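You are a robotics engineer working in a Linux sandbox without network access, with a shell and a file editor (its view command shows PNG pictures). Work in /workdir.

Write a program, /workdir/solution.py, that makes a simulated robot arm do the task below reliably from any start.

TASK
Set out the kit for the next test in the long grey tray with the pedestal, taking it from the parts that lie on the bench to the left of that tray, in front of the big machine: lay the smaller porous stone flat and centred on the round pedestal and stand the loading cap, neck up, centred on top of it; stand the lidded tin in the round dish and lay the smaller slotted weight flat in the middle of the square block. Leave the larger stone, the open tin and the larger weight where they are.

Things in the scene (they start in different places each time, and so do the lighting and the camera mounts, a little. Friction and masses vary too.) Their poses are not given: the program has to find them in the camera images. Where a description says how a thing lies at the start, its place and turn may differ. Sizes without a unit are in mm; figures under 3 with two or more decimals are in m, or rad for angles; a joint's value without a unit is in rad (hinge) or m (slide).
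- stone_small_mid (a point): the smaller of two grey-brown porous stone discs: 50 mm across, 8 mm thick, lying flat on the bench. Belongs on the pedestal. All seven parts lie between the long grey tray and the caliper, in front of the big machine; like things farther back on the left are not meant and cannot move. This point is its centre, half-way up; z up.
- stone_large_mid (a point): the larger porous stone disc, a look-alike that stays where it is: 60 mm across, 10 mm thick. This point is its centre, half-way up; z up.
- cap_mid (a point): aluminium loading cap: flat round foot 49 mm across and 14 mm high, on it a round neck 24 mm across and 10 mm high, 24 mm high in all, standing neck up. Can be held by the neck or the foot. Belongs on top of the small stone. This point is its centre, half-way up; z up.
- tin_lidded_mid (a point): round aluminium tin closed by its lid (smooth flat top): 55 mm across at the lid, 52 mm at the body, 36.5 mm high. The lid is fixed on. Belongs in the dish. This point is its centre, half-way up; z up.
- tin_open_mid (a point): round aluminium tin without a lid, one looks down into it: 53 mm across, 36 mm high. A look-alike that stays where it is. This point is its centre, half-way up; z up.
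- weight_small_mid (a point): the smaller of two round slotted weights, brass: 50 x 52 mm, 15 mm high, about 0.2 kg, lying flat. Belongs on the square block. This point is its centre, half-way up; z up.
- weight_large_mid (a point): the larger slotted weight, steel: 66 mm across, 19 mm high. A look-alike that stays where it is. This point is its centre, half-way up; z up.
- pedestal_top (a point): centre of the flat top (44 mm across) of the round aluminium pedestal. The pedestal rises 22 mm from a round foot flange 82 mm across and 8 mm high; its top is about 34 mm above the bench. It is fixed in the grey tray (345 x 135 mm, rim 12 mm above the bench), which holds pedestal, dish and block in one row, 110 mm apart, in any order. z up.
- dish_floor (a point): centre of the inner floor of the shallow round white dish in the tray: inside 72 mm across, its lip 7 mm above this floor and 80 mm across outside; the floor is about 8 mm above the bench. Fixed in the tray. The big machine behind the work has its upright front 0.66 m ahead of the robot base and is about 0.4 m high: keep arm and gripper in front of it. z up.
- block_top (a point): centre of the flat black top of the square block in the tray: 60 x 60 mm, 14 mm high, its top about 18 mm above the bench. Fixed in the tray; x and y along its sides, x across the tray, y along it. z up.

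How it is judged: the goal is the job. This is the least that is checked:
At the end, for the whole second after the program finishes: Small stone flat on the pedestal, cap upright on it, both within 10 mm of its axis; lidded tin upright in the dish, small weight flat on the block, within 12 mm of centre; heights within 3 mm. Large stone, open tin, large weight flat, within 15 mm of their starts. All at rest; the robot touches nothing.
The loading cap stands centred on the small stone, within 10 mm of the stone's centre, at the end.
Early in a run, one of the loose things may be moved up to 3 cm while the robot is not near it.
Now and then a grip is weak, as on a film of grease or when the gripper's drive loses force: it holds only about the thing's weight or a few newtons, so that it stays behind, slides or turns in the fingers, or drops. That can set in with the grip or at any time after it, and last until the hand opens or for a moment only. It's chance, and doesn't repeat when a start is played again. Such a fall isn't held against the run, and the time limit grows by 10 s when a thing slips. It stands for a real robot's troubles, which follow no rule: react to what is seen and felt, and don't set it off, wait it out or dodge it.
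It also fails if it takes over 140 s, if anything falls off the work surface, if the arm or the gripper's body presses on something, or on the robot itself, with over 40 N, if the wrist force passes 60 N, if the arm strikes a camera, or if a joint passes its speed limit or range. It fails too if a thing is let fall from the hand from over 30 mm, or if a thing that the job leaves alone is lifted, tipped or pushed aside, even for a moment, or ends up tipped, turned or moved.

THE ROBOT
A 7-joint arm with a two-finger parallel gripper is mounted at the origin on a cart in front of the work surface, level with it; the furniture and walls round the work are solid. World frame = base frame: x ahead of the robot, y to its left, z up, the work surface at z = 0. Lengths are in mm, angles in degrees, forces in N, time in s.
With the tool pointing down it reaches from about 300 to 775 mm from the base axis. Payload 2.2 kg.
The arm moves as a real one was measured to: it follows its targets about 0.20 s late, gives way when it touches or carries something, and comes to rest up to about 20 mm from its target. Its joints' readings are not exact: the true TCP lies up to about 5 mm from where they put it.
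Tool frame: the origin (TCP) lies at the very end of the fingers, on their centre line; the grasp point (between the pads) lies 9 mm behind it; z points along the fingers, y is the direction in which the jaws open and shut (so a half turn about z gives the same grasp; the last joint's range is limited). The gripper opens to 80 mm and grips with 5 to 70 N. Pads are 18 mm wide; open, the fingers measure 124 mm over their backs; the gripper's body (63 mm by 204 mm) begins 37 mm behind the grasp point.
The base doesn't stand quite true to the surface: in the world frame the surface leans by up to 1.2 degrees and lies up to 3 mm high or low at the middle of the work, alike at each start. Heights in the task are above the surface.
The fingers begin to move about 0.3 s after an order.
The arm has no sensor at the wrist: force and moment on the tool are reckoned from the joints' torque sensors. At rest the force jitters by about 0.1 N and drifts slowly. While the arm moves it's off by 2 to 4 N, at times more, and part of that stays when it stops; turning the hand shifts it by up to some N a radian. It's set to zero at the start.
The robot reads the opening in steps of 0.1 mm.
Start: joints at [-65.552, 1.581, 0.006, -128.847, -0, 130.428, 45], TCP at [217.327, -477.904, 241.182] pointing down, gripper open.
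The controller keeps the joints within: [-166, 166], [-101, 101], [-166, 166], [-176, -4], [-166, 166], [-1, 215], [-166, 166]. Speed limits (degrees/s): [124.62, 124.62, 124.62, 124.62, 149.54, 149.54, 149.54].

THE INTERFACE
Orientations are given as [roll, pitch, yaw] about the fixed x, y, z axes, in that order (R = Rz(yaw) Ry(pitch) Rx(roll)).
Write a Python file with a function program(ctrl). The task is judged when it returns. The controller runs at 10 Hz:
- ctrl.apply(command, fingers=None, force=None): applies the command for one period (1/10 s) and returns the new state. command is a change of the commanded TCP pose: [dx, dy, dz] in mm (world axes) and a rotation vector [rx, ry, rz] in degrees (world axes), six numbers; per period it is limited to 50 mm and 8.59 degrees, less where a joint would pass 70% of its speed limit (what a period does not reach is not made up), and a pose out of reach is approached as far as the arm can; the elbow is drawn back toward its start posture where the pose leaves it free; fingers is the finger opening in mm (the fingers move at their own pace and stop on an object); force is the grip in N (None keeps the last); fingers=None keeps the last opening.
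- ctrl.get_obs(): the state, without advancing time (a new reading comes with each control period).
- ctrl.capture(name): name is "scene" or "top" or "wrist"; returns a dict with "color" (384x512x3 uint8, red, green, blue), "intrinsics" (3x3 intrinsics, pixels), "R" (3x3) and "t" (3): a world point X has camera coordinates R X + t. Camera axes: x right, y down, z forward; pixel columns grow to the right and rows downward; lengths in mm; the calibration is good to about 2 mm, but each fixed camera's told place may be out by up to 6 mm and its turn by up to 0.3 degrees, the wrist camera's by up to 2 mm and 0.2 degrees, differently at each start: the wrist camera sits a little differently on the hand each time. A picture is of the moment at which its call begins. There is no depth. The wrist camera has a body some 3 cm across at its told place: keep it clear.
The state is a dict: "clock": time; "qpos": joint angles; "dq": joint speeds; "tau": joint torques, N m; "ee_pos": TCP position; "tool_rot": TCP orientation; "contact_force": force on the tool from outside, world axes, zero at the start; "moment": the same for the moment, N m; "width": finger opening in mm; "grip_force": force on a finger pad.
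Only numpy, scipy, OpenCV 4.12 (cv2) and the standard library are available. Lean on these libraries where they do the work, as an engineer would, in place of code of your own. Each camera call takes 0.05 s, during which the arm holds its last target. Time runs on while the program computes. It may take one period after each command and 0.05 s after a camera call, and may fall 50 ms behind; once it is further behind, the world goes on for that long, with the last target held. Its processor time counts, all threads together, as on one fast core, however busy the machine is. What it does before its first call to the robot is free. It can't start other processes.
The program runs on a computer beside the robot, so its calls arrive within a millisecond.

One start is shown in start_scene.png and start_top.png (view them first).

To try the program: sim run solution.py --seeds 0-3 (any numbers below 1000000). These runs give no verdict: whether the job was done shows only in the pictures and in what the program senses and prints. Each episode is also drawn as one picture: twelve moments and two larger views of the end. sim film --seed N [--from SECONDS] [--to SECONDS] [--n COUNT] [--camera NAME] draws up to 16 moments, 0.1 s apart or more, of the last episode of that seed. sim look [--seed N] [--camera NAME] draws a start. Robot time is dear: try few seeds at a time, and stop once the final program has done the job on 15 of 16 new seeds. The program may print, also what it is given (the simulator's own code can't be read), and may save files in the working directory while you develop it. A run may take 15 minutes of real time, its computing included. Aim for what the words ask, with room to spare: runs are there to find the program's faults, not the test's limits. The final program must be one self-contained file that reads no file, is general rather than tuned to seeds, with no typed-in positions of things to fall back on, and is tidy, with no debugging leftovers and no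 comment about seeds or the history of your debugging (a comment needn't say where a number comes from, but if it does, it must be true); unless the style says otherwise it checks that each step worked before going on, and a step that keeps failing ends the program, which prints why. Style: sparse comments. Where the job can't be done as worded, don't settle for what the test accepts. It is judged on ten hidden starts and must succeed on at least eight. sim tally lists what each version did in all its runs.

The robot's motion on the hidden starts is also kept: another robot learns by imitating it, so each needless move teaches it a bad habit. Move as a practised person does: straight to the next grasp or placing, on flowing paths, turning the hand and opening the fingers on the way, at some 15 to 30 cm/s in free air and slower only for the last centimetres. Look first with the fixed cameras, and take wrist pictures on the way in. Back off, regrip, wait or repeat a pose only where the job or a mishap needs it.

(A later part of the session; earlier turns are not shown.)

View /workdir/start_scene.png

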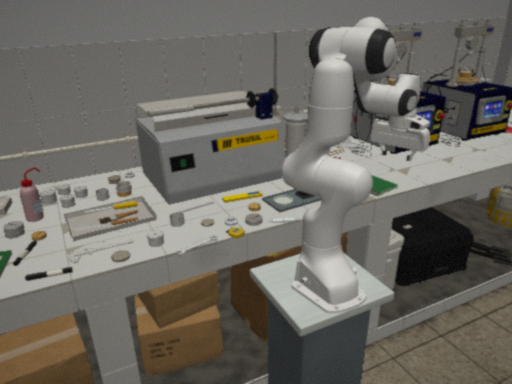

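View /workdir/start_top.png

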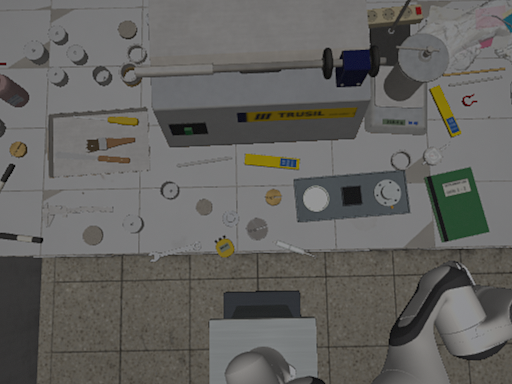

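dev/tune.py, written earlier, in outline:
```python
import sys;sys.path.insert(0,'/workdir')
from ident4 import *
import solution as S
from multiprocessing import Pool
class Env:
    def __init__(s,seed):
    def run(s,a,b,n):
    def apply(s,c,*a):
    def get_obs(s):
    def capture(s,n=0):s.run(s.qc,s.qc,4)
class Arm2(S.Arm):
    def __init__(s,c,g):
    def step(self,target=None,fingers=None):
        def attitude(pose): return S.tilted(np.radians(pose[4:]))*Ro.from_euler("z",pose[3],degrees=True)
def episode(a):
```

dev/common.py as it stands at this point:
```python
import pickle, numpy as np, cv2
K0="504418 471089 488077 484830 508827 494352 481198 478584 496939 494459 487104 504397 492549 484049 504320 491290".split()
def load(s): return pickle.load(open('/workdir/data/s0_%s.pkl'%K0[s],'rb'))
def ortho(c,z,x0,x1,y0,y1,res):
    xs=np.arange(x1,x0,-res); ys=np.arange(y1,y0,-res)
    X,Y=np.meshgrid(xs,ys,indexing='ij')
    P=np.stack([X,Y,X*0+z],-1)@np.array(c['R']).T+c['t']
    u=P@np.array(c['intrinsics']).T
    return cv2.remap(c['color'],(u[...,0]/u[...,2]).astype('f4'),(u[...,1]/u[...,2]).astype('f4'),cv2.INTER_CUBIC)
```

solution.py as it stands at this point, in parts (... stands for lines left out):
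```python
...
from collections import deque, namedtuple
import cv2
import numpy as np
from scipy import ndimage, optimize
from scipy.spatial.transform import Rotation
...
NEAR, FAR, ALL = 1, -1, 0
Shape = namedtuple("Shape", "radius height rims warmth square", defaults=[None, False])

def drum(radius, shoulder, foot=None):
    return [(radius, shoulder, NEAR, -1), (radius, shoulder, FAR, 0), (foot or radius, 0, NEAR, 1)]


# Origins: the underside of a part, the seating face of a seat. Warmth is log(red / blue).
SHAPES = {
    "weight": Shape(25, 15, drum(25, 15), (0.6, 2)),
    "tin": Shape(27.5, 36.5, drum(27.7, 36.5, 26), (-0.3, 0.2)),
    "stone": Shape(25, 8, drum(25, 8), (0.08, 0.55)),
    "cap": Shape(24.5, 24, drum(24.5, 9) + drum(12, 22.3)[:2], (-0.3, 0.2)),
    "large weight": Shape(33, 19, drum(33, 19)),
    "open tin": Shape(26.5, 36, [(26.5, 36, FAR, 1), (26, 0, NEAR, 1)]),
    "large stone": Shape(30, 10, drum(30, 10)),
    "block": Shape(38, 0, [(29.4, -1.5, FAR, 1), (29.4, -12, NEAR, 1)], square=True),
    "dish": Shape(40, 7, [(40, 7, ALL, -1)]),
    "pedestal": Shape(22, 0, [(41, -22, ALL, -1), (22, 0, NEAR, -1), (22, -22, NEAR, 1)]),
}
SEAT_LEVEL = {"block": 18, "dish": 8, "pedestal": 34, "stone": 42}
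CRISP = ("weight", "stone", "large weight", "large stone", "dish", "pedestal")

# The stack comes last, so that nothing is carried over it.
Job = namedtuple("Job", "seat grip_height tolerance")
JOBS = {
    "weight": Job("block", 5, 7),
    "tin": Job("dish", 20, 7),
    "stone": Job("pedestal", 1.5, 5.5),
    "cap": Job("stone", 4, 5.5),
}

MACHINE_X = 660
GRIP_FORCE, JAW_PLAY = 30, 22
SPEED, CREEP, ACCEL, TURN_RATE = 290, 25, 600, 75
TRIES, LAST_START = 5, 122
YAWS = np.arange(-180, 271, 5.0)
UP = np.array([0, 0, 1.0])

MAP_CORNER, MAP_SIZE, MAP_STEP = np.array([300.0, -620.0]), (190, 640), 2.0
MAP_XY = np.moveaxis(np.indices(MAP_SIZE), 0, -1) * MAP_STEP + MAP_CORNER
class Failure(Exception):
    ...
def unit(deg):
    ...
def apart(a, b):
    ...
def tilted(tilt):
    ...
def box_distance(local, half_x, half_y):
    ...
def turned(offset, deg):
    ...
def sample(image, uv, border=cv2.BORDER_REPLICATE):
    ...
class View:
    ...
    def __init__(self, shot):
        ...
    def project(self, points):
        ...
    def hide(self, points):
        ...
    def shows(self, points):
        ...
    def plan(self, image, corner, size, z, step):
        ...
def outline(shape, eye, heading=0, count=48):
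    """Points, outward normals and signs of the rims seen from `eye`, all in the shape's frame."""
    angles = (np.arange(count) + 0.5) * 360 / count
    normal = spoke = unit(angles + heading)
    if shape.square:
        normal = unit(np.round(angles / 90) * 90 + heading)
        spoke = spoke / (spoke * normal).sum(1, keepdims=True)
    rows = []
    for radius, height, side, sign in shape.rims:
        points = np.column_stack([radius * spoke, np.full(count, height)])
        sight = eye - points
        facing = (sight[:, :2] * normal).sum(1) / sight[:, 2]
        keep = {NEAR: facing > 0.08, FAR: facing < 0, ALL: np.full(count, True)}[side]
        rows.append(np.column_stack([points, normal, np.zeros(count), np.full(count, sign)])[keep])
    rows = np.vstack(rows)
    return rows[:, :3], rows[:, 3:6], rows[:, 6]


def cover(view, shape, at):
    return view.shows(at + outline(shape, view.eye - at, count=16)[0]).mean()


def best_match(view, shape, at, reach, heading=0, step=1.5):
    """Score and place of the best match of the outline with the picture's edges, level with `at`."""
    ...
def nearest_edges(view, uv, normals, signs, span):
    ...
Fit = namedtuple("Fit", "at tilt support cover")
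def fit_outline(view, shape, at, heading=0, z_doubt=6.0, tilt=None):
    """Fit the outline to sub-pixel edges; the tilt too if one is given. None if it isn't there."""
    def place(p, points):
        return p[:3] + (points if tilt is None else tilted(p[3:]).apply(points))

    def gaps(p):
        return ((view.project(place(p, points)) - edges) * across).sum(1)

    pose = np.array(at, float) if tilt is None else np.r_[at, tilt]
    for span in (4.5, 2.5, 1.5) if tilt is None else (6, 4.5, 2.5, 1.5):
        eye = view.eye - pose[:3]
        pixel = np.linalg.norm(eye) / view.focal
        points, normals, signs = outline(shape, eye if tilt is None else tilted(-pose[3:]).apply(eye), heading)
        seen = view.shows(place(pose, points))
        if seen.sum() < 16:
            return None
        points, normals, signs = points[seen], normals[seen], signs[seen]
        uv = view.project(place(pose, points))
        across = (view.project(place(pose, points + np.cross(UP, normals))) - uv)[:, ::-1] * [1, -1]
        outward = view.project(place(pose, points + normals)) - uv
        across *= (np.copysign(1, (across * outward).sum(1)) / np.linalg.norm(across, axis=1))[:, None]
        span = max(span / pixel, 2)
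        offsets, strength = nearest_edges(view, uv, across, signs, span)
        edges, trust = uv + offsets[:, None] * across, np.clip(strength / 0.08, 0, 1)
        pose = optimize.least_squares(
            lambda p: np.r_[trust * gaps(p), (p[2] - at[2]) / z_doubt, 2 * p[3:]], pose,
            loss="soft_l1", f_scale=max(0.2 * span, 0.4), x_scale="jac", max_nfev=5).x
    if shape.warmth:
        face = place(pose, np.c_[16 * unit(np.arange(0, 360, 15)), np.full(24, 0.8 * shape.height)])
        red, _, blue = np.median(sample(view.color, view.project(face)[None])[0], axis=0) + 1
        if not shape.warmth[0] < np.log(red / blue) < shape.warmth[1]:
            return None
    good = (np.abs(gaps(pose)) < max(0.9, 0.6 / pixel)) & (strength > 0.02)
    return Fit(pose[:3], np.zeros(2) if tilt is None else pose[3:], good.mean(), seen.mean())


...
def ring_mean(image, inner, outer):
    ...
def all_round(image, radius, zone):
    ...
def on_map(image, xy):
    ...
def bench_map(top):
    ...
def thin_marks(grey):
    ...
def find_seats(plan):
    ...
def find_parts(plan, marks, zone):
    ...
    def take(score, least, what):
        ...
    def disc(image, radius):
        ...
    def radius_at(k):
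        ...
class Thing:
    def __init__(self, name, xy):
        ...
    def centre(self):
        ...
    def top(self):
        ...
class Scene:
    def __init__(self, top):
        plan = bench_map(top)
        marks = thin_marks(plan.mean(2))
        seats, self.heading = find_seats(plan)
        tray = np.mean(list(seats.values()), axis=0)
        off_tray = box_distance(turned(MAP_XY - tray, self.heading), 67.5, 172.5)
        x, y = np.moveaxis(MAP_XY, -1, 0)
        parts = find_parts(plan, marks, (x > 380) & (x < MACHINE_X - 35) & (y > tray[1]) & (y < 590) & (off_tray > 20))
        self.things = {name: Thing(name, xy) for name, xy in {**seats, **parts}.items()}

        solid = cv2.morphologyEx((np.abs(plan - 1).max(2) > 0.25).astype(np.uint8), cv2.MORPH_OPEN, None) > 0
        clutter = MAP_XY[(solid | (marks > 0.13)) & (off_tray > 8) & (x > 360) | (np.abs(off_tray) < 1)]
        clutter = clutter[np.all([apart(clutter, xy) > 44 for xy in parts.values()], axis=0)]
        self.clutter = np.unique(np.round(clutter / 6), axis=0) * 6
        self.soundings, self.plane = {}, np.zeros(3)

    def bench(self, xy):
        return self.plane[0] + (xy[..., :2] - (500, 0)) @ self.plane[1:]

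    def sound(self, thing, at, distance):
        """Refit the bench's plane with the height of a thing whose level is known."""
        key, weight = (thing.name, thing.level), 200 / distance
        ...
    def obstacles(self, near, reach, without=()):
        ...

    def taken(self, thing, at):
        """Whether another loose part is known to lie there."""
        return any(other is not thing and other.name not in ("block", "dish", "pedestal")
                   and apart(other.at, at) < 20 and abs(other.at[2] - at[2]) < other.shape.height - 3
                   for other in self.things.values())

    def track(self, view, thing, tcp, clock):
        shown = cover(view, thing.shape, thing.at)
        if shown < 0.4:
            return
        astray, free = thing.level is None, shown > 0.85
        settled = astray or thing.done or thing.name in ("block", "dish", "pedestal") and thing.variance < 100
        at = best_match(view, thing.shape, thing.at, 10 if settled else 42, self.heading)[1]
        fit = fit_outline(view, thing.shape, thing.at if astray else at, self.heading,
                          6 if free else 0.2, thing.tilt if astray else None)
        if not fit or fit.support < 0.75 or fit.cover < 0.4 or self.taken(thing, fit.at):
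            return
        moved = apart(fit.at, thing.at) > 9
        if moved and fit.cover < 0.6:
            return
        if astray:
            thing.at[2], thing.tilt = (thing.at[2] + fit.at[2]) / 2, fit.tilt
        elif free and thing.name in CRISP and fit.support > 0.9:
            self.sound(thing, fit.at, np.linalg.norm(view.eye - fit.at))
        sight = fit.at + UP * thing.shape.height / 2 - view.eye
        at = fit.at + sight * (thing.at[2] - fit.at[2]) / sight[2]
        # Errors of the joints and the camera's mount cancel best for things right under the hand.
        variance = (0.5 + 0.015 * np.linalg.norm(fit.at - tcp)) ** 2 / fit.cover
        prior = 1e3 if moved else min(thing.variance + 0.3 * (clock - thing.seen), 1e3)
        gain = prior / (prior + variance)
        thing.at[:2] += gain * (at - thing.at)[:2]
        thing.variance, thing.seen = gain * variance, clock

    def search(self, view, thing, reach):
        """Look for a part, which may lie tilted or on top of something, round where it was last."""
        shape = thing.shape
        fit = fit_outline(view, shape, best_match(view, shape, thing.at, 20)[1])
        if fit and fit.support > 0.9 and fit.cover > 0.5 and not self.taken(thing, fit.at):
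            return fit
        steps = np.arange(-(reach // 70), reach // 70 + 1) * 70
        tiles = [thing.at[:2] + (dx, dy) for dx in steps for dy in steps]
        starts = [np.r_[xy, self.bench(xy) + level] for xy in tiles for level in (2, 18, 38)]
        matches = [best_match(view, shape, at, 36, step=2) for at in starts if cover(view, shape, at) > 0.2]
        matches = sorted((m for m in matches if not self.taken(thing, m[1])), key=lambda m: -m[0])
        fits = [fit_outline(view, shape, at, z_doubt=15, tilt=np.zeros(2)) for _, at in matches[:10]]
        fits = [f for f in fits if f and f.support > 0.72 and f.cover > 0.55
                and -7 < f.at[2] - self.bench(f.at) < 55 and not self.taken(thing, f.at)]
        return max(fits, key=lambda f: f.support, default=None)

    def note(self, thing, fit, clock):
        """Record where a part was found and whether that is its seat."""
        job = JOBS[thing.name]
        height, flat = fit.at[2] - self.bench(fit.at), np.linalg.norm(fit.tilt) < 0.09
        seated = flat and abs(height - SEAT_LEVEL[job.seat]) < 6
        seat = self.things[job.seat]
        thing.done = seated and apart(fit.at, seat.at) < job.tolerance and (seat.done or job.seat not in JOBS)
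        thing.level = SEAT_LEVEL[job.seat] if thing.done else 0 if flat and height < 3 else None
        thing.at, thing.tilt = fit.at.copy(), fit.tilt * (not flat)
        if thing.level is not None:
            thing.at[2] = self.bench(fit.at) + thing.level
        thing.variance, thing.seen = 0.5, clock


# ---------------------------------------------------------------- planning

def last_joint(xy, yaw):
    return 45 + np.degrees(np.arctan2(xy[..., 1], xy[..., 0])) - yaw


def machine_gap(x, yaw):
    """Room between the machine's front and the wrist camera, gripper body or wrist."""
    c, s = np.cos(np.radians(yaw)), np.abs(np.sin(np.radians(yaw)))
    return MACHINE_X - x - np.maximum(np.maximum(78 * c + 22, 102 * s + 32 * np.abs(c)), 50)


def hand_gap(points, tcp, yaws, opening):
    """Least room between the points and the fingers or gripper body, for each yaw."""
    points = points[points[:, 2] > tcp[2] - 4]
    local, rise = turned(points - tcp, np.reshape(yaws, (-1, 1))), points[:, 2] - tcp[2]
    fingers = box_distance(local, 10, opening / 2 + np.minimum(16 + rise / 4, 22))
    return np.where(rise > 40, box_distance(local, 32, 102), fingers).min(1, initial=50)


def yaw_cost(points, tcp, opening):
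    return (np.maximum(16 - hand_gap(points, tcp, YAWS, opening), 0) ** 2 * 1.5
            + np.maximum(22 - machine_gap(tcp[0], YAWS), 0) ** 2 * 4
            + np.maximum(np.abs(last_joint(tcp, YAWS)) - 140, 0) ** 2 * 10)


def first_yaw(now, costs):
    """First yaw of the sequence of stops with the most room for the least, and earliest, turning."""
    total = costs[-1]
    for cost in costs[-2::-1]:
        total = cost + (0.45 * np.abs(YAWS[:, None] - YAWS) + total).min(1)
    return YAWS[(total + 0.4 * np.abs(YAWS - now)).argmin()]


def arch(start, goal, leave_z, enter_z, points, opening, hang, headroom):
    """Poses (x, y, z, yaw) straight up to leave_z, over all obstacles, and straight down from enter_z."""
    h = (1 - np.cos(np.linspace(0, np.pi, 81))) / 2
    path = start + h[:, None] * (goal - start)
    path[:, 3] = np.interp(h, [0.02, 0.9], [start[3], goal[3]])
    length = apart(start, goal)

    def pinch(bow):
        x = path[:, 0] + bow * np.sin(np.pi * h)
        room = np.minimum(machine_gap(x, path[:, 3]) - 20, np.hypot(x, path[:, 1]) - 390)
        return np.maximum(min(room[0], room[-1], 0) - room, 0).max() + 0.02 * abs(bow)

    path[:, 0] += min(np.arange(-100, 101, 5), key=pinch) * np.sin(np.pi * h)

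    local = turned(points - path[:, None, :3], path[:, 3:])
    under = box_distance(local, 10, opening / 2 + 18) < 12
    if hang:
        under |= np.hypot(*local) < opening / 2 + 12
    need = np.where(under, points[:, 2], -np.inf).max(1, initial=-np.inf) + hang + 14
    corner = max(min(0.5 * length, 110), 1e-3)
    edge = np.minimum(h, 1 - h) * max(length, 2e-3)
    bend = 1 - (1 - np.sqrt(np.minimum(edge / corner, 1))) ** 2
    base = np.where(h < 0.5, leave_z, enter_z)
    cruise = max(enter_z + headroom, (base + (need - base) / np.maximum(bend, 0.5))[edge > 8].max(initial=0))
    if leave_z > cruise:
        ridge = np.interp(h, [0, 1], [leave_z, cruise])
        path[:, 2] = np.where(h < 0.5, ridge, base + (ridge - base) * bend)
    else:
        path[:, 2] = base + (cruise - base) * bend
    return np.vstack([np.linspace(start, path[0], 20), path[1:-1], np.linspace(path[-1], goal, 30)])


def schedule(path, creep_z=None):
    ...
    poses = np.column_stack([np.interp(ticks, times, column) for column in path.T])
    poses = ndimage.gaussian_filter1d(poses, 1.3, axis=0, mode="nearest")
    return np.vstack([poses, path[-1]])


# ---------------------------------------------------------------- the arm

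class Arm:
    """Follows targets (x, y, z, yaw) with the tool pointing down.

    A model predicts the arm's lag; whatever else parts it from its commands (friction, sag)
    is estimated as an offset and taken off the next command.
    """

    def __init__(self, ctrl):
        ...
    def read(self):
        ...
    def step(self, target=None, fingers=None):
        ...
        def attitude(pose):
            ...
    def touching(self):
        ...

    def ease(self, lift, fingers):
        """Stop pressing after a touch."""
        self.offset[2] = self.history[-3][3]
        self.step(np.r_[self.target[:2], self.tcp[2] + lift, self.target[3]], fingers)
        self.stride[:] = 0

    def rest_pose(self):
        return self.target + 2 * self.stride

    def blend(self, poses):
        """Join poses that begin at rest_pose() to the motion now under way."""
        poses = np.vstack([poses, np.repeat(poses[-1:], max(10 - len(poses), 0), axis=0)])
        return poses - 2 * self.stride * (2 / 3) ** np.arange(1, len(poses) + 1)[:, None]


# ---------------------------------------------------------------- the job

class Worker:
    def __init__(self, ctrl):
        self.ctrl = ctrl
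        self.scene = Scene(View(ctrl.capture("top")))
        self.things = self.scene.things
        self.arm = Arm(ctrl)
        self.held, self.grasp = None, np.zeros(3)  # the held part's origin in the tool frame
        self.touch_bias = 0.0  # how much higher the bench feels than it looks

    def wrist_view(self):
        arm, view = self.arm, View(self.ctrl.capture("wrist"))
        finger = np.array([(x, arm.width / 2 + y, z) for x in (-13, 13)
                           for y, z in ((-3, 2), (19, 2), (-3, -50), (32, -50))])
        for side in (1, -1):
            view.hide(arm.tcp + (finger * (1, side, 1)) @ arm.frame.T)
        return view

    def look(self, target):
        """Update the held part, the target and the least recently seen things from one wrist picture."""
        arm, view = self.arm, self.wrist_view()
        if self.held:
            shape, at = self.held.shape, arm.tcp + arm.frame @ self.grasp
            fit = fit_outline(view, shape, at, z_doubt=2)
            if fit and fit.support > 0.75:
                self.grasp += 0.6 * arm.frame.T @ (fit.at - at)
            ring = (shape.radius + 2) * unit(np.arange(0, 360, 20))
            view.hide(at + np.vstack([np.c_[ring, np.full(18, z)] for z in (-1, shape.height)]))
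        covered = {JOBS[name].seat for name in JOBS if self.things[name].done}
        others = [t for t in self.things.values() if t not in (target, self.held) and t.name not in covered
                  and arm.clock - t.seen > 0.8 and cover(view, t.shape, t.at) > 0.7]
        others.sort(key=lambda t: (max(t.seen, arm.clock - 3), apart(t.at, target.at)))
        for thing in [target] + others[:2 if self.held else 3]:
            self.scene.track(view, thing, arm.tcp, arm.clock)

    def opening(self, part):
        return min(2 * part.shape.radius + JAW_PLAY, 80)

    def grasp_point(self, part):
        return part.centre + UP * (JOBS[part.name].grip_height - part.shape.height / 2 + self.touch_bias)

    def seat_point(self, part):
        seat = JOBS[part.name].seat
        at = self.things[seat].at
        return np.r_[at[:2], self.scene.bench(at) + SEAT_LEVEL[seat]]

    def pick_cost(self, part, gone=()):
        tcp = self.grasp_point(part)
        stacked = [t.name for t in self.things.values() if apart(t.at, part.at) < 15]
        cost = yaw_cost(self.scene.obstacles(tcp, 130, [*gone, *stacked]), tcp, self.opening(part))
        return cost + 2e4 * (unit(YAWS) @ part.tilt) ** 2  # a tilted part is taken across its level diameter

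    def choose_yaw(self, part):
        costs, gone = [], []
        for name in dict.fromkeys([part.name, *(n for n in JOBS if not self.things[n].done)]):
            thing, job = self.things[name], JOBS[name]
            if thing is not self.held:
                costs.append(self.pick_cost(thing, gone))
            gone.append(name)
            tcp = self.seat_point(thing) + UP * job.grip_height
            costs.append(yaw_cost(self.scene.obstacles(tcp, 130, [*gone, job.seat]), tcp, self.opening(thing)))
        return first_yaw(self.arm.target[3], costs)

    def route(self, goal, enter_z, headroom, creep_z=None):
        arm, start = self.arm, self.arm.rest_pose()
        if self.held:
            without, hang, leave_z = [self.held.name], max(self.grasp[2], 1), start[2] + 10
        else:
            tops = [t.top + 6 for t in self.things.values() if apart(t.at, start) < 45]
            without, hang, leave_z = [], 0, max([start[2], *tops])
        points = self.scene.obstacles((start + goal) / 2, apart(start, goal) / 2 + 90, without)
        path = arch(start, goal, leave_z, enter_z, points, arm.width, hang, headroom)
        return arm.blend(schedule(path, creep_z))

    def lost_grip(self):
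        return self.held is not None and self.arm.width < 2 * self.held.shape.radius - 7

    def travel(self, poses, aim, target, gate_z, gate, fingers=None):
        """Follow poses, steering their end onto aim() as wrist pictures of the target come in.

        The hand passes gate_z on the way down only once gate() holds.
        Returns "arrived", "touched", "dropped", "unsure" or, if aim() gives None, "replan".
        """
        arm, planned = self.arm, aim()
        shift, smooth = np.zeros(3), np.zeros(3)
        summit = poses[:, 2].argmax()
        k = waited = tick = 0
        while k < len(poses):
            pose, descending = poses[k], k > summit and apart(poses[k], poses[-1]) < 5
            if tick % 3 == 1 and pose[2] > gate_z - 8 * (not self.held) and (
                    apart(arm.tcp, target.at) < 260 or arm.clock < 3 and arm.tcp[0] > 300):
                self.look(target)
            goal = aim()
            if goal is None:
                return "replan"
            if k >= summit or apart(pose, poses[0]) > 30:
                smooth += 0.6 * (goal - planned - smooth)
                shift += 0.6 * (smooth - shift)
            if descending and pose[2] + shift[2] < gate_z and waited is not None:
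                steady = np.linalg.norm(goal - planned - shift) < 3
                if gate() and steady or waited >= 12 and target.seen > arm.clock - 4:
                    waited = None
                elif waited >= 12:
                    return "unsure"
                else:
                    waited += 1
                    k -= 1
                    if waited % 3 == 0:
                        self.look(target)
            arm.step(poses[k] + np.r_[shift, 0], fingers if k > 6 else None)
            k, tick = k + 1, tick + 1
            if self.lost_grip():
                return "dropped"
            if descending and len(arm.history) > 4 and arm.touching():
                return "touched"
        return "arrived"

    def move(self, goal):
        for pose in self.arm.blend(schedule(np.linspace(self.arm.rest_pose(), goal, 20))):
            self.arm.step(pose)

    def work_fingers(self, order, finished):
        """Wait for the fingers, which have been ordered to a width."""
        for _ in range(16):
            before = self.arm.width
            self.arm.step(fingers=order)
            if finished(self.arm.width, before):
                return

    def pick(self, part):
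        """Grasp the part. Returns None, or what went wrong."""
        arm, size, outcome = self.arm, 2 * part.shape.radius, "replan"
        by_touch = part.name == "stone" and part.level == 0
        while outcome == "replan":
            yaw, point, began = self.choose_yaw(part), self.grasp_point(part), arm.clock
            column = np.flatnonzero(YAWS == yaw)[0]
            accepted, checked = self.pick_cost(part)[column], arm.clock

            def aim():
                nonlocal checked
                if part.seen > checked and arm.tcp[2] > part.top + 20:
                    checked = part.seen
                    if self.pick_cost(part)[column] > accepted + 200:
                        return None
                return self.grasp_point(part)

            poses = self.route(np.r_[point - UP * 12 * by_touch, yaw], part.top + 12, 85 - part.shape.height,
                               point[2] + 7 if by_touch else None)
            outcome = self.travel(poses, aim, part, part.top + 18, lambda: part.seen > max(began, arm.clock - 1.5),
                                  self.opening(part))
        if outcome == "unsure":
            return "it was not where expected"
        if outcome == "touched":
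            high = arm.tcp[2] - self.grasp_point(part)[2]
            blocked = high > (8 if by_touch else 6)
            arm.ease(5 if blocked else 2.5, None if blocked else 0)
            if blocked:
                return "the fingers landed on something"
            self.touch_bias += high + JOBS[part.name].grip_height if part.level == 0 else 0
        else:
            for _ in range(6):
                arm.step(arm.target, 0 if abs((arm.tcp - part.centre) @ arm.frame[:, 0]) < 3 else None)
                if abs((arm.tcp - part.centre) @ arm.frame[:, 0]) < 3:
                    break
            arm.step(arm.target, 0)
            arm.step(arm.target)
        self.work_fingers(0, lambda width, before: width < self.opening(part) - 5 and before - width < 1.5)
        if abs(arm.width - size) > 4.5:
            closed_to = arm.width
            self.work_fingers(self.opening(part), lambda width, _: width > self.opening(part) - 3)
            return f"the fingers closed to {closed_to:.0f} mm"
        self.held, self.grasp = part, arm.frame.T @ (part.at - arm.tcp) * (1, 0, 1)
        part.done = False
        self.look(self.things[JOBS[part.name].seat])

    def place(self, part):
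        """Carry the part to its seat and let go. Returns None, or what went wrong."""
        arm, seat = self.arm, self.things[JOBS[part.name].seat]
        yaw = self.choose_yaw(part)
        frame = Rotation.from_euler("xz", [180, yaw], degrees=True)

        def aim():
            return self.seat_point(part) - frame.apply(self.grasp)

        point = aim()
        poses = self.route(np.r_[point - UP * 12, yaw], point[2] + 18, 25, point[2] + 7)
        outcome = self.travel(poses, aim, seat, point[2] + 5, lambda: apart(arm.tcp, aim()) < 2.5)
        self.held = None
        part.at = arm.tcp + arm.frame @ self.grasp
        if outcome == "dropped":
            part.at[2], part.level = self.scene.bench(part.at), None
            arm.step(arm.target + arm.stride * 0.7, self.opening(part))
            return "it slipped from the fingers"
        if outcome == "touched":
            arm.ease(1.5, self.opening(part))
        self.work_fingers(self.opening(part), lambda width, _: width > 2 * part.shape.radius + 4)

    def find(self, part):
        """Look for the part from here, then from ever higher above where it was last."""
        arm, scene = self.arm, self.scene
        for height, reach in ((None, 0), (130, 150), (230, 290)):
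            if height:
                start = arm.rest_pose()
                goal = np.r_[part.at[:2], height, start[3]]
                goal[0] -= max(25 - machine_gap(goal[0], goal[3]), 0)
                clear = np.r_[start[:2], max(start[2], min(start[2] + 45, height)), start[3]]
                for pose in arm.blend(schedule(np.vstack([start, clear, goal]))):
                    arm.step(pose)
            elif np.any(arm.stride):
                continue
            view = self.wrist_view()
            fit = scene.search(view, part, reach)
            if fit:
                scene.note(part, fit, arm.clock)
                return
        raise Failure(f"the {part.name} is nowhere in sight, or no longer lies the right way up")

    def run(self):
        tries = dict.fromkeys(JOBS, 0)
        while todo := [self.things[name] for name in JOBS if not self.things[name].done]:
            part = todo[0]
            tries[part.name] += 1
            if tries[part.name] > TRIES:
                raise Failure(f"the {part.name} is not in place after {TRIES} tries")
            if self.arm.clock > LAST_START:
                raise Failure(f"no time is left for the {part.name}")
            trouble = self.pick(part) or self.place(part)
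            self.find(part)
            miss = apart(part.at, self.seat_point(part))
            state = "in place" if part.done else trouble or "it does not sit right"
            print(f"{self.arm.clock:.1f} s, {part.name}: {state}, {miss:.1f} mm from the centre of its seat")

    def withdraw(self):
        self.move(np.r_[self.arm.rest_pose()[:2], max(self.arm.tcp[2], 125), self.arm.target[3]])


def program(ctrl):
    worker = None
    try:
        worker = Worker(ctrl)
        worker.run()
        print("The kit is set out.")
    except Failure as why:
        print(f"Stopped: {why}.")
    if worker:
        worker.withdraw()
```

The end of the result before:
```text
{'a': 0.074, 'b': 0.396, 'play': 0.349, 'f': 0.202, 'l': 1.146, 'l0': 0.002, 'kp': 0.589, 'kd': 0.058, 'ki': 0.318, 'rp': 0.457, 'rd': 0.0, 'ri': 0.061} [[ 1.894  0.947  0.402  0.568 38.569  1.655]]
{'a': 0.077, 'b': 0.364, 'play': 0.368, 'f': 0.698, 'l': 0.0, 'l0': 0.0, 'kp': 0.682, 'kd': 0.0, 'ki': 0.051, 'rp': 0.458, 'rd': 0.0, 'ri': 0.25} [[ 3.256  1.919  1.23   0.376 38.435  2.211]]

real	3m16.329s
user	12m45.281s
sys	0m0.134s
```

```bash
cd /workdir/dev; cat > tune3.py <<'E'
from tune import *
g={'a': 0.074, 'b': 0.396, 'play': 0.349, 'f': 0, 'l': 1.15, 'l0': 0.0, 'kp': 0.6, 'kd': 0.058, 'ki': 0.32, 'rp': 0.45, 'rd': 0.0, 'ri': 0.1}
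with Pool(4) as pool:
    V=[{},dict(f=.2),dict(l=0),dict(l=1.5),dict(l0=.015),dict(kp=.8),dict(kd=.08),dict(kd=.08,kp=.8,ki=.4),dict(ki=.25),dict(ki=.4),dict(ri=.2),dict(kd=.11,kp=1.1,ki=.5)]
    for v,r in zip(V,ev(pool,[dict(g,**v) for v in V],range(100,116))):print(v,r)
E
time OMP_NUM_THREADS=1 python3 tune3.py
```

```text
{} [ 2.035  1.091  0.369  0.58  38.569  1.61 ]
{'f': 0.2} [ 1.87   1.097  0.387  0.561 38.579  1.664]
{'l': 0} [ 4.876  2.22   0.488  0.579 38.551  1.741]
{'l': 1.5} [ 2.154  1.271  0.36   0.608 38.579  1.605]
{'l0': 0.015} [ 2.534  0.937  0.188  0.579 38.579  1.687]
{'kp': 0.8} [ 2.262  1.222  0.3    0.592 38.566  2.079]
{'kd': 0.08} [ 1.846  1.076  0.436  0.586 38.524  1.838]
{'kd': 0.08, 'kp': 0.8, 'ki': 0.4} [ 2.4    1.184  0.229  0.596 38.594  2.442]
{'ki': 0.25} [ 1.996  1.201  0.502  0.581 38.562  1.554]
{'ki': 0.4} [ 2.264  1.068  0.218  0.582 38.627  1.691]
{'ri': 0.2} [ 2.143  1.468  0.261  0.491 38.569  1.617]
{'kd': 0.11, 'kp': 1.1, 'ki': 0.5} [ 6.848  2.804  1.754  0.564 38.458  6.952]

real	0m16.281s
user	1m2.607s
sys	0m0.111s
```

```bash
cd /workdir/dev; cat > t5.py <<'E'
import sys;sys.path.insert(0,'/workdir')
from common import *
import solution as S
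from solution import *
np.set_printoptions(precision=1,suppress=True,linewidth=200)
log,pics=pickle.load(open('../data/r_504418.pkl','rb'))
def views(name):
    out=[]
    for p in pics:
        o=log[p['k']]
        if p['name']!='wrist' or (o['held']==name and o['ee_pos'][2]>22) :continue
        for n,a,f in p['fits'][:4]:
            if n==name and f and f[2]>.6 and f[0][2]<15 and f[0][1]>0:
                v=View(p);fr=Rotation.from_euler('xyz',o['tool_rot'],degrees=True).as_matrix()
                fi=np.array([(x,o['width']/2+y,z) for x in (-13,13) for y,z in ((-3,2),(19,2),(-3,-50),(32,-50))])
                for s in (1,-1):v.hide(o['ee_pos']+(fi*(1,s,1))@fr.T)
                pl=log[-1]['plane'];out.append((v,np.r_[f[0][:2],pl[0]+(f[0][:2]-(500,0))@pl[1:]]));break
    return out
def test(sh,V):
    F=[]
    for v,a in V:
        f=fit_outline(v,sh,a);F.append((f.at[2]-a[2],f.support) if f else (0,0))
    F=np.array(F);return round(F[:,1].mean(),3),round(F[:,0].mean(),1),round(F[:,0].std(),1)
V=views('cap');print(len(V));R=[]
for r in (24.25,24.5,24.75):
 for h in (8,9,10):
  for rn in (12,12.5):
   for hn in (21,22,23):
    for far in (0,1):
     R.append((test(Shape(24.5,24,drum(r,h)+drum(rn,hn)[:1+far]),V),r,h,rn,hn,far))
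for r in sorted(R)[::-1][:14]:print(*map(float,r[0]),r[1:])
V=views('tin');print(len(V));R=[]
for r in (27.25,27.5,27.75,28):
 for h in (35,36,37,38):
  for rf in (25.5,26,26.5):
     R.append((test(Shape(24.5,24,drum(r,h,rf)),V),r,h,rf))
for r in sorted(R)[::-1][:14]:print(*map(float,r[0]),r[1:])
print(log[-1]['plane']*[1,1000,1000],log[-1]['bias'])
E
OMP_NUM_THREADS=1 python3 t5.py
```

```text
14
0.904 0.2 1.5 (24.75, 9, 12, 22, 0)
0.895 -1.4 1.8 (24.75, 10, 12, 23, 0)
0.894 1.9 1.5 (24.5, 9, 12, 22, 0)
0.891 3.7 1.6 (24.25, 9, 12, 22, 0)
0.888 2.0 1.9 (24.25, 10, 12, 23, 0)
0.888 0.3 1.8 (24.5, 10, 12, 23, 0)
0.885 1.7 1.2 (24.75, 8, 12, 21, 0)
0.881 3.5 1.1 (24.5, 8, 12, 21, 0)
0.88 -0.5 1.3 (24.75, 10, 12, 22, 0)
0.876 5.3 1.2 (24.25, 8, 12, 21, 0)
0.871 1.2 1.1 (24.75, 9, 12, 21, 0)
0.87 1.2 1.3 (24.5, 10, 12, 22, 0)
0.869 -0.1 1.5 (24.75, 9, 12.5, 23, 0)
0.868 3.2 1.2 (24.5, 8, 12.5, 22, 0)
3
0.85 3.2 1.0 (27.5, 38, 25.5)
0.845 2.1 1.0 (28, 37, 26.5)
0.835 2.8 0.6 (28, 36, 26.5)
0.834 2.5 0.9 (27.75, 38, 25.5)
0.834 2.2 0.5 (28, 37, 26)
0.816 1.8 1.0 (27.75, 38, 26)
0.805 1.7 1.6 (28, 38, 26)
0.788 2.5 1.0 (27.75, 37, 26.5)
0.786 2.4 1.1 (27.5, 38, 26)
0.781 2.0 4.7 (27.5, 35, 26.5)
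0.779 0.1 4.7 (27.75, 36, 26.5)
0.772 1.2 4.4 (27.25, 37, 25.5)
0.77 2.2 1.0 (28, 38, 25.5)
0.762 1.4 4.6 (27.5, 36, 26)
[-3.2  6.9 18.2] 3.388463254626203
```

```bash
cd /workdir; python3 - <<'E'
s=open('solution.py').read()
def rep(a,b,n=1):
    global s
    assert s.count(a)>=1,a
    s=s.replace(a,b)
def between(a,b,new):
    global s
    i=s.index(a);j=s.index(b,i) if b else len(s);s=s[:i]+new+s[j:]
between("def drum","# Origins",'''def drum(radius, shoulder, foot_sign=1):
    return [(radius, shoulder, NEAR, -1), (radius, shoulder, FAR, 0), (radius, 0, NEAR, foot_sign)]


''')
rep('drum(25, 15), (0.6','drum(25, 15, 0), (0.6')
rep('drum(27.7, 36.5, 26)','drum(28, 37)[:2] + [(26.2, 0, NEAR, 1)]')
rep('drum(24.5, 9) + drum(12, 22.3)[:2]','drum(24.7, 9) + [(12, 22, NEAR, -1)]')
between('SEAT_LEVEL =','MACHINE_X','''FIXTURES = ("block", "dish", "pedestal")
SEAT_LEVEL = {"block": 18, "dish": 8, "pedestal": 34, "stone": 42}
TRAY_FLOOR = 4
CRISP = ("weight", "stone", "large weight", "large stone", "dish", "pedestal")  # sharp enough to range by

# A part is gripped where it is `width` across, with the fingertips `grip_height` above its
# underside. The stack comes last, so that nothing is carried over it.
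Job = namedtuple("Job", "seat width grip_height tolerance")
JOBS = {
    "weight": Job("block", 50, 6, 7),
    "tin": Job("dish", 54, 20, 7),
    "stone": Job("pedestal", 50, 1.5, 5.5),
    "cap": Job("stone", 24, 16, 5.5),
}

''')
rep("GRIP_FORCE, JAW_PLAY = 30, 22","GRIP_FORCE, JAW_PLAY = 22, 22")
rep('''    angles = (np.arange(count) + 0.5) * 360 / count
''','''    count *= 2 if shape.square or len(shape.rims) == 1 else 1
    angles = (np.arange(count) + 0.5) * 360 / count
''')
rep('''x_scale="jac", max_nfev=5).x
''','''x_scale="jac", max_nfev=5).x
        if apart(pose, at) > 20:
            return None
''')
rep('''    return Fit(pose[:3], np.zeros''','''    if np.linalg.eigvalsh(across[good].T @ across[good])[0] < 3:
        return None
    return Fit(pose[:3], np.zeros''')
rep('''        tray = np.mean(list(seats.values()), axis=0)
        off_tray = box_distance(turned(MAP_XY - tray, self.heading), 67.5, 172.5)
        x, y = np.moveaxis(MAP_XY, -1, 0)
        parts = find_parts(plan, marks, (x > 380) & (x < MACHINE_X - 35) & (y > tray[1]) & (y < 590) & (off_tray > 20))
''','''        self.tray = np.mean(list(seats.values()), axis=0)
        off_tray = self.off_tray(MAP_XY)
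        x, y = np.moveaxis(MAP_XY, -1, 0)
        zone = (x > 380) & (x < MACHINE_X - 35) & (y > self.tray[1]) & (y < 590) & (off_tray > 20)
        parts = find_parts(plan, marks, zone)
''')
rep('''    def bench(self, xy):''','''    def off_tray(self, xy):
        return box_distance(turned(xy[..., :2] - self.tray, self.heading), 67.5, 172.5)

    def bench(self, xy):''')
rep('other.name not in ("block", "dish", "pedestal")','other.name not in FIXTURES')
between("    def track(","# ---------------------------------------------------------------- planning",'''    def track(self, view, thing, tcp, clock):
        """Refine the place of a thing if this wrist picture shows enough of it."""
        shown = cover(view, thing.shape, thing.at)
        if shown < 0.3:
            return
        fixed, astray = thing.name in FIXTURES, thing.level is None
        ranging = shown > 0.85 and (astray or thing.name in CRISP)
        if astray:
            fit = fit_outline(view, thing.shape, thing.at, 0, 6 if ranging else 0.3, thing.tilt)
        else:
            at = best_match(view, thing.shape, thing.at, 14 if fixed or thing.done else 42, self.heading)[1]
            fit = fit_outline(view, thing.shape, at, self.heading, 6 if ranging else 0.3)
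        if not fit or fit.support < 0.72 or fit.cover < 0.3 or not fixed and self.taken(thing, fit.at):
            return
        moved = apart(fit.at, thing.at) > 9
        if moved and fit.cover < 0.6:
            return
        if astray:
            thing.at[2], thing.tilt = (thing.at[2] + fit.at[2]) / 2, fit.tilt
        elif ranging and fit.support > 0.9:
            self.sound(thing, fit.at, np.linalg.norm(view.eye - fit.at))
        sight = fit.at + UP * thing.shape.height / 2 - view.eye
        at = fit.at + sight * (thing.at[2] - fit.at[2]) / sight[2]
        # Errors of the joints and the camera's mount cancel best for things right under the hand.
        variance = (0.5 + 0.015 * np.linalg.norm(fit.at - tcp)) ** 2 / fit.cover
        prior = 1e3 if moved else min(thing.variance + 0.5 * (clock - thing.seen), 1e3)
        gain = prior / (prior + variance)
        correction = gain * (at - thing.at)[:2]
        for name in FIXTURES if fixed else [thing.name]:
            if name == thing.name or self.things[name].seen < 0:
                self.things[name].at[:2] += correction
        thing.variance, thing.seen = gain * variance, clock

    def search(self, view, thing, reach):
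        """Look round the last known place for a part, which may lie tilted or on top of something."""
        shape = thing.shape
        fit = fit_outline(view, shape, best_match(view, shape, thing.at, 20)[1])
        if fit and fit.support > (0.9 if reach else 0.75) and fit.cover > 0.5 and not self.taken(thing, fit.at):
            return fit
        steps = np.arange(-(reach // 70), reach // 70 + 1) * 70
        tiles = [thing.at[:2] + (dx, dy) for dx in steps for dy in steps]
        starts = [np.r_[xy, self.bench(xy) + level] for xy in tiles for level in (2, 18, 38)]
        matches = [best_match(view, shape, at, 36, step=2) for at in starts if cover(view, shape, at) > 0.2]
        matches = sorted((m for m in matches if not self.taken(thing, m[1])), key=lambda m: -m[0])
        fits = [fit_outline(view, shape, at, z_doubt=15, tilt=np.zeros(2)) for _, at in matches[:10]]
        fits = [f for f in fits if f and f.support > 0.72 and f.cover > 0.55
                and -7 < f.at[2] - self.bench(f.at) < 55 and not self.taken(thing, f.at)]
        return max(fits, key=lambda f: f.support, default=None)

    def note(self, thing, fit, clock):
        """Record where a part was found and what it rests on."""
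        levels = [TRAY_FLOOR if self.off_tray(fit.at) < 0 else 0]
        levels += [SEAT_LEVEL[other.name] if other.name in FIXTURES else other.level + other.shape.height
                   for other in self.things.values()
                   if other is not thing and other.level is not None and apart(other.at, fit.at) < other.shape.radius]
        height = fit.at[2] - self.bench(fit.at)
        level = min(levels, key=lambda level: abs(level - height))
        flat = np.linalg.norm(fit.tilt) < 0.1
        thing.level = level if flat and abs(level - height) < 7 else None
        thing.at, thing.tilt = fit.at.copy(), fit.tilt * (not flat)
        if thing.level is not None:
            thing.at[2] = self.bench(fit.at) + level
        thing.variance, thing.seen = 0.5, clock

    def seated(self, thing):
        job = JOBS[thing.name]
        seat = self.things[job.seat]
        return (thing.level == SEAT_LEVEL[job.seat] and apart(thing.at, seat.at) < job.tolerance
                and (job.seat in FIXTURES or seat.done))


''')
rep('''    if hang:
        under |= np.hypot(*local) < opening / 2 + 12''','''    if hang:
        under |= np.hypot(*local) < 45''')
between("class Arm:","    def rest_pose",'''LINKS = [(0, 333, 0), (0, 0, -90), (0, 316, 90), (82.5, 0, 90), (-82.5, 384, -90), (0, 0, 90), (88, 0, 90)]
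JOINT_LAG = np.array([-0.052, 0.034, -0.06, 0.043, 0.016, 0.125, -0.008])  # beyond the arm's common lag
GAIN_P, GAIN_I, GAIN_D = np.repeat([(0.6, 0.45), (0.33, 0.12), (0.065, 0)], 3, axis=1)


def jacobian(joints, tcp):
    """Change of (x, y, z, yaw, lean about x, lean about y) for a degree of each joint."""
    frame, origin, columns = np.eye(3), np.zeros(3), []
    for (along, up, twist), angle in zip(LINKS, joints):
        frame = frame @ Rotation.from_euler("XZ", [twist, angle], degrees=True).as_matrix() 
        origin = origin + along * previous + up * frame[:, 2]
    return columns


class Arm:
    """Follows targets (x, y, z, yaw) with the tool pointing down.

    The targets drive a model of an ideal, evenly lagging arm. Feedback holds the real one,
    which sticks and sags, to that model.
    """

    def __init__(self, ctrl):
        self.ctrl, self.obs = ctrl, ctrl.get_obs()
        self.model = np.r_[0, 0, 0, self.obs["tool_rot"][2], 0, 0]
        self.read()
        self.command, self.model, self.model_speed = self.pose.copy(), self.pose.copy(), np.zeros(6)
        self.offset = np.zeros(6)
        self.target, self.stride = self.pose[:4].copy(), np.zeros(4)
        self.history = deque(maxlen=8)

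    def read(self):
        self.clock, self.width = self.obs["clock"], self.obs["width"]
        self.frame = Rotation.from_euler("xyz", self.obs["tool_rot"], degrees=True).as_matrix()
        yaw = np.degrees(np.arctan2(self.frame[1, 0], self.frame[0, 0]))
        yaw += 360 * np.round((self.model[3] - yaw) / 360)
        self.pose = np.r_[self.obs["ee_pos"], yaw, np.degrees([self.frame[1, 2], -self.frame[0, 2]])]
        self.tcp = self.pose[:3]

    @staticmethod
    def advance(pose, speed, targets):
        """The model's pose and speed after 0.05 s under each target in turn."""
        for target in targets:
            speed = 0.604 * speed + 1.48 * (np.r_[target, 0, 0] - pose)
            pose = pose + 0.05 * speed
        return pose, speed

    def step(self, target=None, fingers=None):
        """One control period. Without a target the arm holds its command and yields to what it touches."""
        def attitude(pose):
            return tilted(np.radians(pose[4:])) * Rotation.from_euler("z", pose[3], degrees=True)

        old_command, old_target, then = self.command, self.target, self.clock
        if target is not None:
            self.target = np.array(target)
            J, error = jacobian(self.obs["qpos"], self.tcp), self.model - self.pose
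            joint_speeds = np.linalg.pinv(J) @ self.advance(self.model, self.model_speed, [target] * 3)[1]
            self.offset += GAIN_I * error
            wanted = (np.r_[target, 0, 0] + J @ (JOINT_LAG * joint_speeds) + self.offset
                      + GAIN_P * error + GAIN_D * (self.model_speed - J @ self.obs["dq"]))
            limit = np.array([45, 45, 45, 8.4, 2, 2])
            self.command = old_command + np.clip(wanted - old_command, -limit, limit)
        self.stride = self.target - old_target
        spin = (attitude(self.command) * attitude(old_command).inv()).as_rotvec(degrees=True)
        self.obs = self.ctrl.apply(np.r_[(self.command - old_command)[:3], spin], fingers, GRIP_FORCE)
        idle = max(round((self.obs["clock"] - then) / 0.05) - 2, 0)
        self.model, self.model_speed = self.advance(self.model, self.model_speed,
                                                    [old_target] * idle + [self.target] * 2)
        self.read()
        self.history.append((self.tcp[2], self.model[2], self.obs["contact_force"][2], self.offset[2]))

    def touching(self):
        """Whether something under the hand has stopped its descent."""
        z, expected, force, _ = np.array(self.history).T
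        push = force[-1] - np.median(force[:-2])
        stalled = expected[-2] - expected[-1] > 0.7 and z[-2] - z[-1] < 0.3 * (expected[-2] - expected[-1])
        return push > 6 or push > 2 and stalled

    def ease(self, fingers):
        """Stop pressing after a touch."""
        self.offset[2] = self.history[-3][3] + 3
        self.target[2] = self.model[2] = self.tcp[2]
        self.model_speed[2] = 0
        self.step(self.target, fingers)

''')
between("def jacobian","class Arm",'''def jacobian(joints, tcp):
    """Change of (x, y, z, yaw, lean about x, lean about y) for a degree of each joint."""
    turns = Rotation.from_euler("XZ", np.c_[LINKS[:, 2], joints], degrees=True).as_matrix()
    frame, origin, axes, levers = np.eye(3), np.zeros(3), [], []
    for (along, up, _), turn in zip(LINKS, turns):
        origin = origin + frame @ (np.array([along, 0, 0]) + up * turn[:, 2])
        frame = frame @ turn
        axes.append(frame[:, 2])
        levers.append(tcp - origin)
    return np.c_[np.radians(np.cross(axes, levers)), np.roll(axes, 1, axis=1)].T


''')
rep("LINKS = [(0, 333, 0), (0, 0, -90), (0, 316, 90), (82.5, 0, 90), (-82.5, 384, -90), (0, 0, 90), (88, 0, 90)]",
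"LINKS = np.array([(0, 333, 0), (0, 0, -90), (0, 316, 90), (82.5, 0, 90), (-82.5, 384, -90), (0, 0, 90), (88, 0, 90)])")
between("class Worker",None,'''class Worker:
    def __init__(self, ctrl):
        self.ctrl = ctrl
        self.scene = Scene(View(ctrl.capture("top")))
        self.things = self.scene.things
        self.arm = Arm(ctrl)
        self.held, self.grasp = None, np.zeros(3)  # the held part, and its origin in the tool frame
        self.touch_bias = 0.0  # how much higher the bench feels than it looks

    def wrist_view(self):
        arm, view = self.arm, View(self.ctrl.capture("wrist"))
        finger = np.array([(x, arm.width / 2 + y, z) for x in (-12, 12)
                           for y, z in ((-2, 2), (17, 2), (-2, -50), (32, -50))])
        for side in (1, -1):
            view.hide(arm.tcp + (finger * (1, side, 1)) @ arm.frame.T)
        return view

    def look(self, target):
        """Update the held part, the target and the least recently seen things from one wrist picture."""
        arm, view = self.arm, self.wrist_view()
        if self.held:
            at = arm.tcp + arm.frame @ self.grasp
            fit = fit_outline(view, self.held.shape, at, z_doubt=1)
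            if fit and fit.support > 0.75:
                self.grasp += 0.6 * arm.frame.T @ (fit.at - at)
            view.hide(at + hull(self.held.shape))
        covered = {JOBS[name].seat for name in JOBS if self.things[name].done}
        others = [t for t in self.things.values() if t not in (target, self.held) and t.name not in covered
                  and not t.done and arm.clock - t.seen > 0.8 and cover(view, t.shape, t.at) > 0.7]
        others.sort(key=lambda t: (max(t.seen, arm.clock - 3), apart(t.at, target.at)))
        for thing in [target] + others[:2 if self.held else 3]:
            self.scene.track(view, thing, arm.tcp, arm.clock)

    def grasp_point(self, part):
        height = JOBS[part.name].grip_height
        rest = (part.shape.height - height) / 2
        return part.at + tilted(part.tilt).apply(UP * (height + rest)) + UP * (self.touch_bias - rest)

    def seat_point(self, part):
        seat = JOBS[part.name].seat
        at = self.things[seat].at
        return np.r_[at[:2], self.scene.bench(at) + SEAT_LEVEL[seat]]

    def pick_cost(self, part, gone=()):
        tcp = self.grasp_point(part)
        stacked = [t.name for t in self.things.values() if apart(t.at, part.at) < 15]
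        cost = yaw_cost(self.scene.obstacles(tcp, 130, [*gone, *stacked]), tcp, opening(part))
        return cost + 2e4 * (unit(YAWS) @ part.tilt) ** 2  # a tilted part is taken across its level diameter

    def choose_yaw(self, part):
        costs, gone = [], []
        for name in dict.fromkeys([part.name, *(n for n in JOBS if not self.things[n].done)]):
            thing, job = self.things[name], JOBS[name]
            if thing is not self.held:
                costs.append(self.pick_cost(thing, gone))
            gone.append(name)
            tcp = self.seat_point(thing) + UP * job.grip_height
            costs.append(yaw_cost(self.scene.obstacles(tcp, 130, [*gone, job.seat]), tcp, opening(thing)))
        return first_yaw(self.arm.target[3], costs)

    def route(self, goal, enter_z, headroom, creep_z=None):
        arm, start = self.arm, self.arm.rest_pose()
        if self.held:
            without, hang, leave_z = [self.held.name], max(self.grasp[2], 1), start[2] + 10
        else:
            tops = [t.top + 6 for t in self.things.values() if apart(t.at, start) < 45]
            without, hang, leave_z = [], 0, max([start[2], *tops])
        points = self.scene.obstacles((start + goal) / 2, apart(start, goal) / 2 + 90, without)
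        path = arch(start, goal, leave_z, enter_z, points, arm.width, hang, headroom)
        return arm.blend(schedule(path, creep_z))

    def travel(self, poses, aim, target, gate_z, gate, fingers=None):
        """Follow poses, steering their end onto aim() as wrist pictures of the target come in.

        On the way down the hand lingers at gate_z until gate() holds. Returns "arrived", "touched",
        "dropped", "unseen" (the part to pick never showed) or, if aim() gives None, "replan".
        """
        arm, planned = self.arm, aim()
        shift, smooth = np.zeros(3), np.zeros(3)
        summit = poses[:, 2].argmax()
        k, tick, patience = 0, 0, 12
        while k < len(poses):
            descending = k > summit and apart(poses[k], poses[-1]) < 5
            in_sight = apart(arm.tcp, target.at) < 260 or self.scene.off_tray(arm.tcp) < 120 and arm.clock < 3
            if tick % 3 == 1 and patience and in_sight:
                self.look(target)
            goal = aim()
            if goal is None:
                return "replan"
            if k >= summit or apart(poses[k], poses[0]) > 30:
                smooth += 0.7 * (goal - planned - smooth)
                shift += 0.7 * (smooth - shift)
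            if patience and descending and poses[k, 2] + shift[2] < gate_z:
                patience = 0 if gate() and apart(goal - planned, shift) < 3 else patience - 1
                if patience:
                    k -= 1
                elif not self.held and not gate():
                    return "unseen"
            arm.step(poses[k] + np.r_[shift, 0], fingers if k > 6 else None)
            k, tick = k + 1, tick + 1
            if self.held and arm.width > JOBS[self.held.name].width - 6:
                self.held.at = arm.tcp + arm.frame @ self.grasp
            elif self.held and arm.width < 8:
                return "dropped"
            if descending and len(arm.history) > 4 and arm.touching():
                return "touched"
        return "arrived"

    def move(self, *stops):
        arm = self.arm
        for pose in arm.blend(schedule(np.vstack([arm.rest_pose(), *stops]))):
            arm.step(pose)

    def work_fingers(self, order, finished, steer=False):
        """Order the fingers to a width and wait until finished(width, previous width)."""
        arm = self.arm
        for _ in range(16):
            before = arm.width
            arm.step(arm.target if steer else None, order)
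            if finished(arm.width, before):
                return

    def approach(self, part, by_touch):
        arm, yaw, point = self.arm, self.choose_yaw(part), self.grasp_point(part)
        column = np.flatnonzero(YAWS == yaw)[0]
        accepted, began, checked = self.pick_cost(part)[column], arm.clock, arm.clock

        def aim():
            nonlocal checked
            if part.seen > checked and arm.tcp[2] > part.top + 20:
                checked = part.seen
                costs = self.pick_cost(part)
                if costs[column] > max(accepted, costs.min()) + 200:
                    return None
            return self.grasp_point(part)

        poses = self.route(np.r_[point - UP * 12 * by_touch, yaw], part.top + 12, 80 - part.shape.height,
                           point[2] + 7 if by_touch else None)
        return self.travel(poses, aim, part, part.top + 18, lambda: part.seen > max(began, arm.clock - 2.5),
                           opening(part))

    def pick(self, part):
        """Grasp the part. Returns None, or what went wrong."""
        arm, job, outcome = self.arm, JOBS[part.name], "replan"
        by_touch = part.name == "stone" and part.level in (0, TRAY_FLOOR)  # too thin to take by sight alone
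        while outcome == "replan":
            outcome = self.approach(part, by_touch)
        if outcome == "unseen":
            return "it was not where expected"
        if outcome == "touched":
            height = arm.tcp[2] - self.grasp_point(part)[2] + job.grip_height
            if height > part.shape.height + (1 if by_touch else -2.5):
                arm.ease(None)
                return "the fingers landed on something"
            arm.ease(0)
            if part.level == 0 and job.grip_height < 10:
                self.touch_bias += height
        else:
            for _ in range(8):
                if abs((arm.tcp - self.grasp_point(part)) @ arm.frame[:, 0]) < 2.5:
                    break
                arm.step(arm.target)
        self.work_fingers(0, lambda width, before: width < opening(part) - 5 and before - width < 1.5,
                          steer=outcome == "arrived")
        if abs(arm.width - job.width) > 5:
            closed_to = arm.width
            self.work_fingers(opening(part), lambda width, _: width > opening(part) - 3)
            return f"the fingers closed to {closed_to:.0f} mm"
        self.held, self.grasp = part, arm.frame.T @ (part.at - arm.tcp) * (1, 0, 1)
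        self.look(self.things[job.seat])

    def place(self, part):
        """Carry the part to its seat and let go. Returns None, or what went wrong."""
        arm, job, yaw = self.arm, JOBS[part.name], self.choose_yaw(part)
        frame = Rotation.from_euler("xz", [180, yaw], degrees=True)

        def aim():
            return self.seat_point(part) - frame.apply(self.grasp)

        point = aim()
        poses = self.route(np.r_[point - UP * 12, yaw], point[2] + 20, 22, point[2] + 6)
        outcome = self.travel(poses, aim, self.things[job.seat], point[2] + 3, lambda: apart(arm.tcp, aim()) < 3.5)
        self.held, part.level = None, None
        if outcome == "dropped":
            part.at[2] = self.scene.bench(part.at)
            arm.step(arm.target + 0.7 * arm.stride, opening(part))
            return "it slipped from the fingers"
        if outcome == "touched":
            arm.ease(opening(part))
        self.work_fingers(opening(part), lambda width, _: width > job.width + 4)

    def find(self, part):
        """Look for the part from here, then from ever higher above it, and judge whether it is seated."""
        arm, scene = self.arm, self.scene
        for height, reach in ((0, 0), (120, 150), (230, 290)):
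            if height:
                start = arm.rest_pose()
                goal = np.r_[part.at[:2], height, start[3]]
                goal[0] -= max(25 - machine_gap(goal[0], goal[3]), 0)
                self.move(np.r_[start[:2], max(start[2], 80), start[3]], goal)
            elif np.any(arm.stride):
                continue
            view = self.wrist_view()
            fit = scene.search(view, part, reach)
            if fit:
                scene.note(part, fit, arm.clock)
                view.hide(part.at + hull(part.shape))
                if JOBS[part.name].seat in FIXTURES:
                    scene.track(view, self.things[JOBS[part.name].seat], arm.tcp, arm.clock)
                part.done = scene.seated(part)
                return
        raise Failure(f"the {part.name} is nowhere in sight, or no longer lies the right way up")

    def run(self):
        parts = [self.things[name] for name in JOBS]
        tries = dict.fromkeys(JOBS, 0)
        while part := next((p for p in parts if not p.done), None):
            tries[part.name] += 1
            if tries[part.name] > TRIES:
                raise Failure(f"the {part.name} is not in place after {TRIES} tries")
            if self.arm.clock > LAST_START:
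                raise Failure(f"no time is left for the {part.name}")
            trouble = self.pick(part) or self.place(part)
            let_go_at = part.at.copy()
            self.find(part)
            state = "in place" if part.done else trouble or "it does not sit right"
            print(f"{self.arm.clock:.1f} s, {part.name}: {state}, "
                  f"{apart(part.at, self.seat_point(part)):.1f} mm from the centre of its seat")
            if trouble or not part.done:
                for other in parts:
                    near = min(apart(other.at, part.at), apart(other.at, let_go_at)) < 75
                    if other.done and near and apart(other.at, part.at) > 15:
                        self.find(other)

    def withdraw(self):
        start = self.arm.rest_pose()
        if start[2] < 100:
            self.move(np.r_[start[:2], 120, start[3]])


def program(ctrl):
    worker = None
    try:
        worker = Worker(ctrl)
        worker.run()
        print("The kit is set out.")
    except Failure as why:
        print(f"Stopped: {why}.")
    if worker:
        worker.withdraw()
''')
rep('''def cover(view''','''def hull(shape):
    """Points that enclose a part."""
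    ring = unit(np.arange(0, 360, 20))
    return np.vstack([np.c_[(radius + 1.5) * ring, np.full(18, height)] for radius, height, *_ in shape.rims])


def cover(view''')
rep('''def last_joint''','''def opening(part):
    return JOBS[part.name].width + JAW_PLAY


def last_joint''')
rep("def hand_gap(points, tcp, yaws, opening)","def hand_gap(points, tcp, yaws, jaws)")
rep("10, opening / 2 +","10, jaws / 2 +")
rep("def yaw_cost(points, tcp, opening)","def yaw_cost(points, tcp, jaws)")
rep("YAWS, opening)","YAWS, jaws)")
rep("points, opening, hang, headroom)","points, jaws, hang, headroom)")
open('solution.py','w').write(s)
E
cd dev; cat > t6.py <<'E'
from tune import *
q=np.radians([10,20,5,-120,3,140,60]);x,R,J,_=fk(q)
print(np.abs(S.jacobian(np.degrees(q),x)-J[[0,1,2,5,3,4]]*np.array([17.453]*3+[1]*3)[:,None]).max())
with Pool(4) as p:print(ev(p,[None],range(100,116)))
E
OMP_NUM_THREADS=1 python3 t6.py
```

```text
0.00017337681919471493
[[ 1.985  1.147  0.336  0.572 38.569  1.672]]
```

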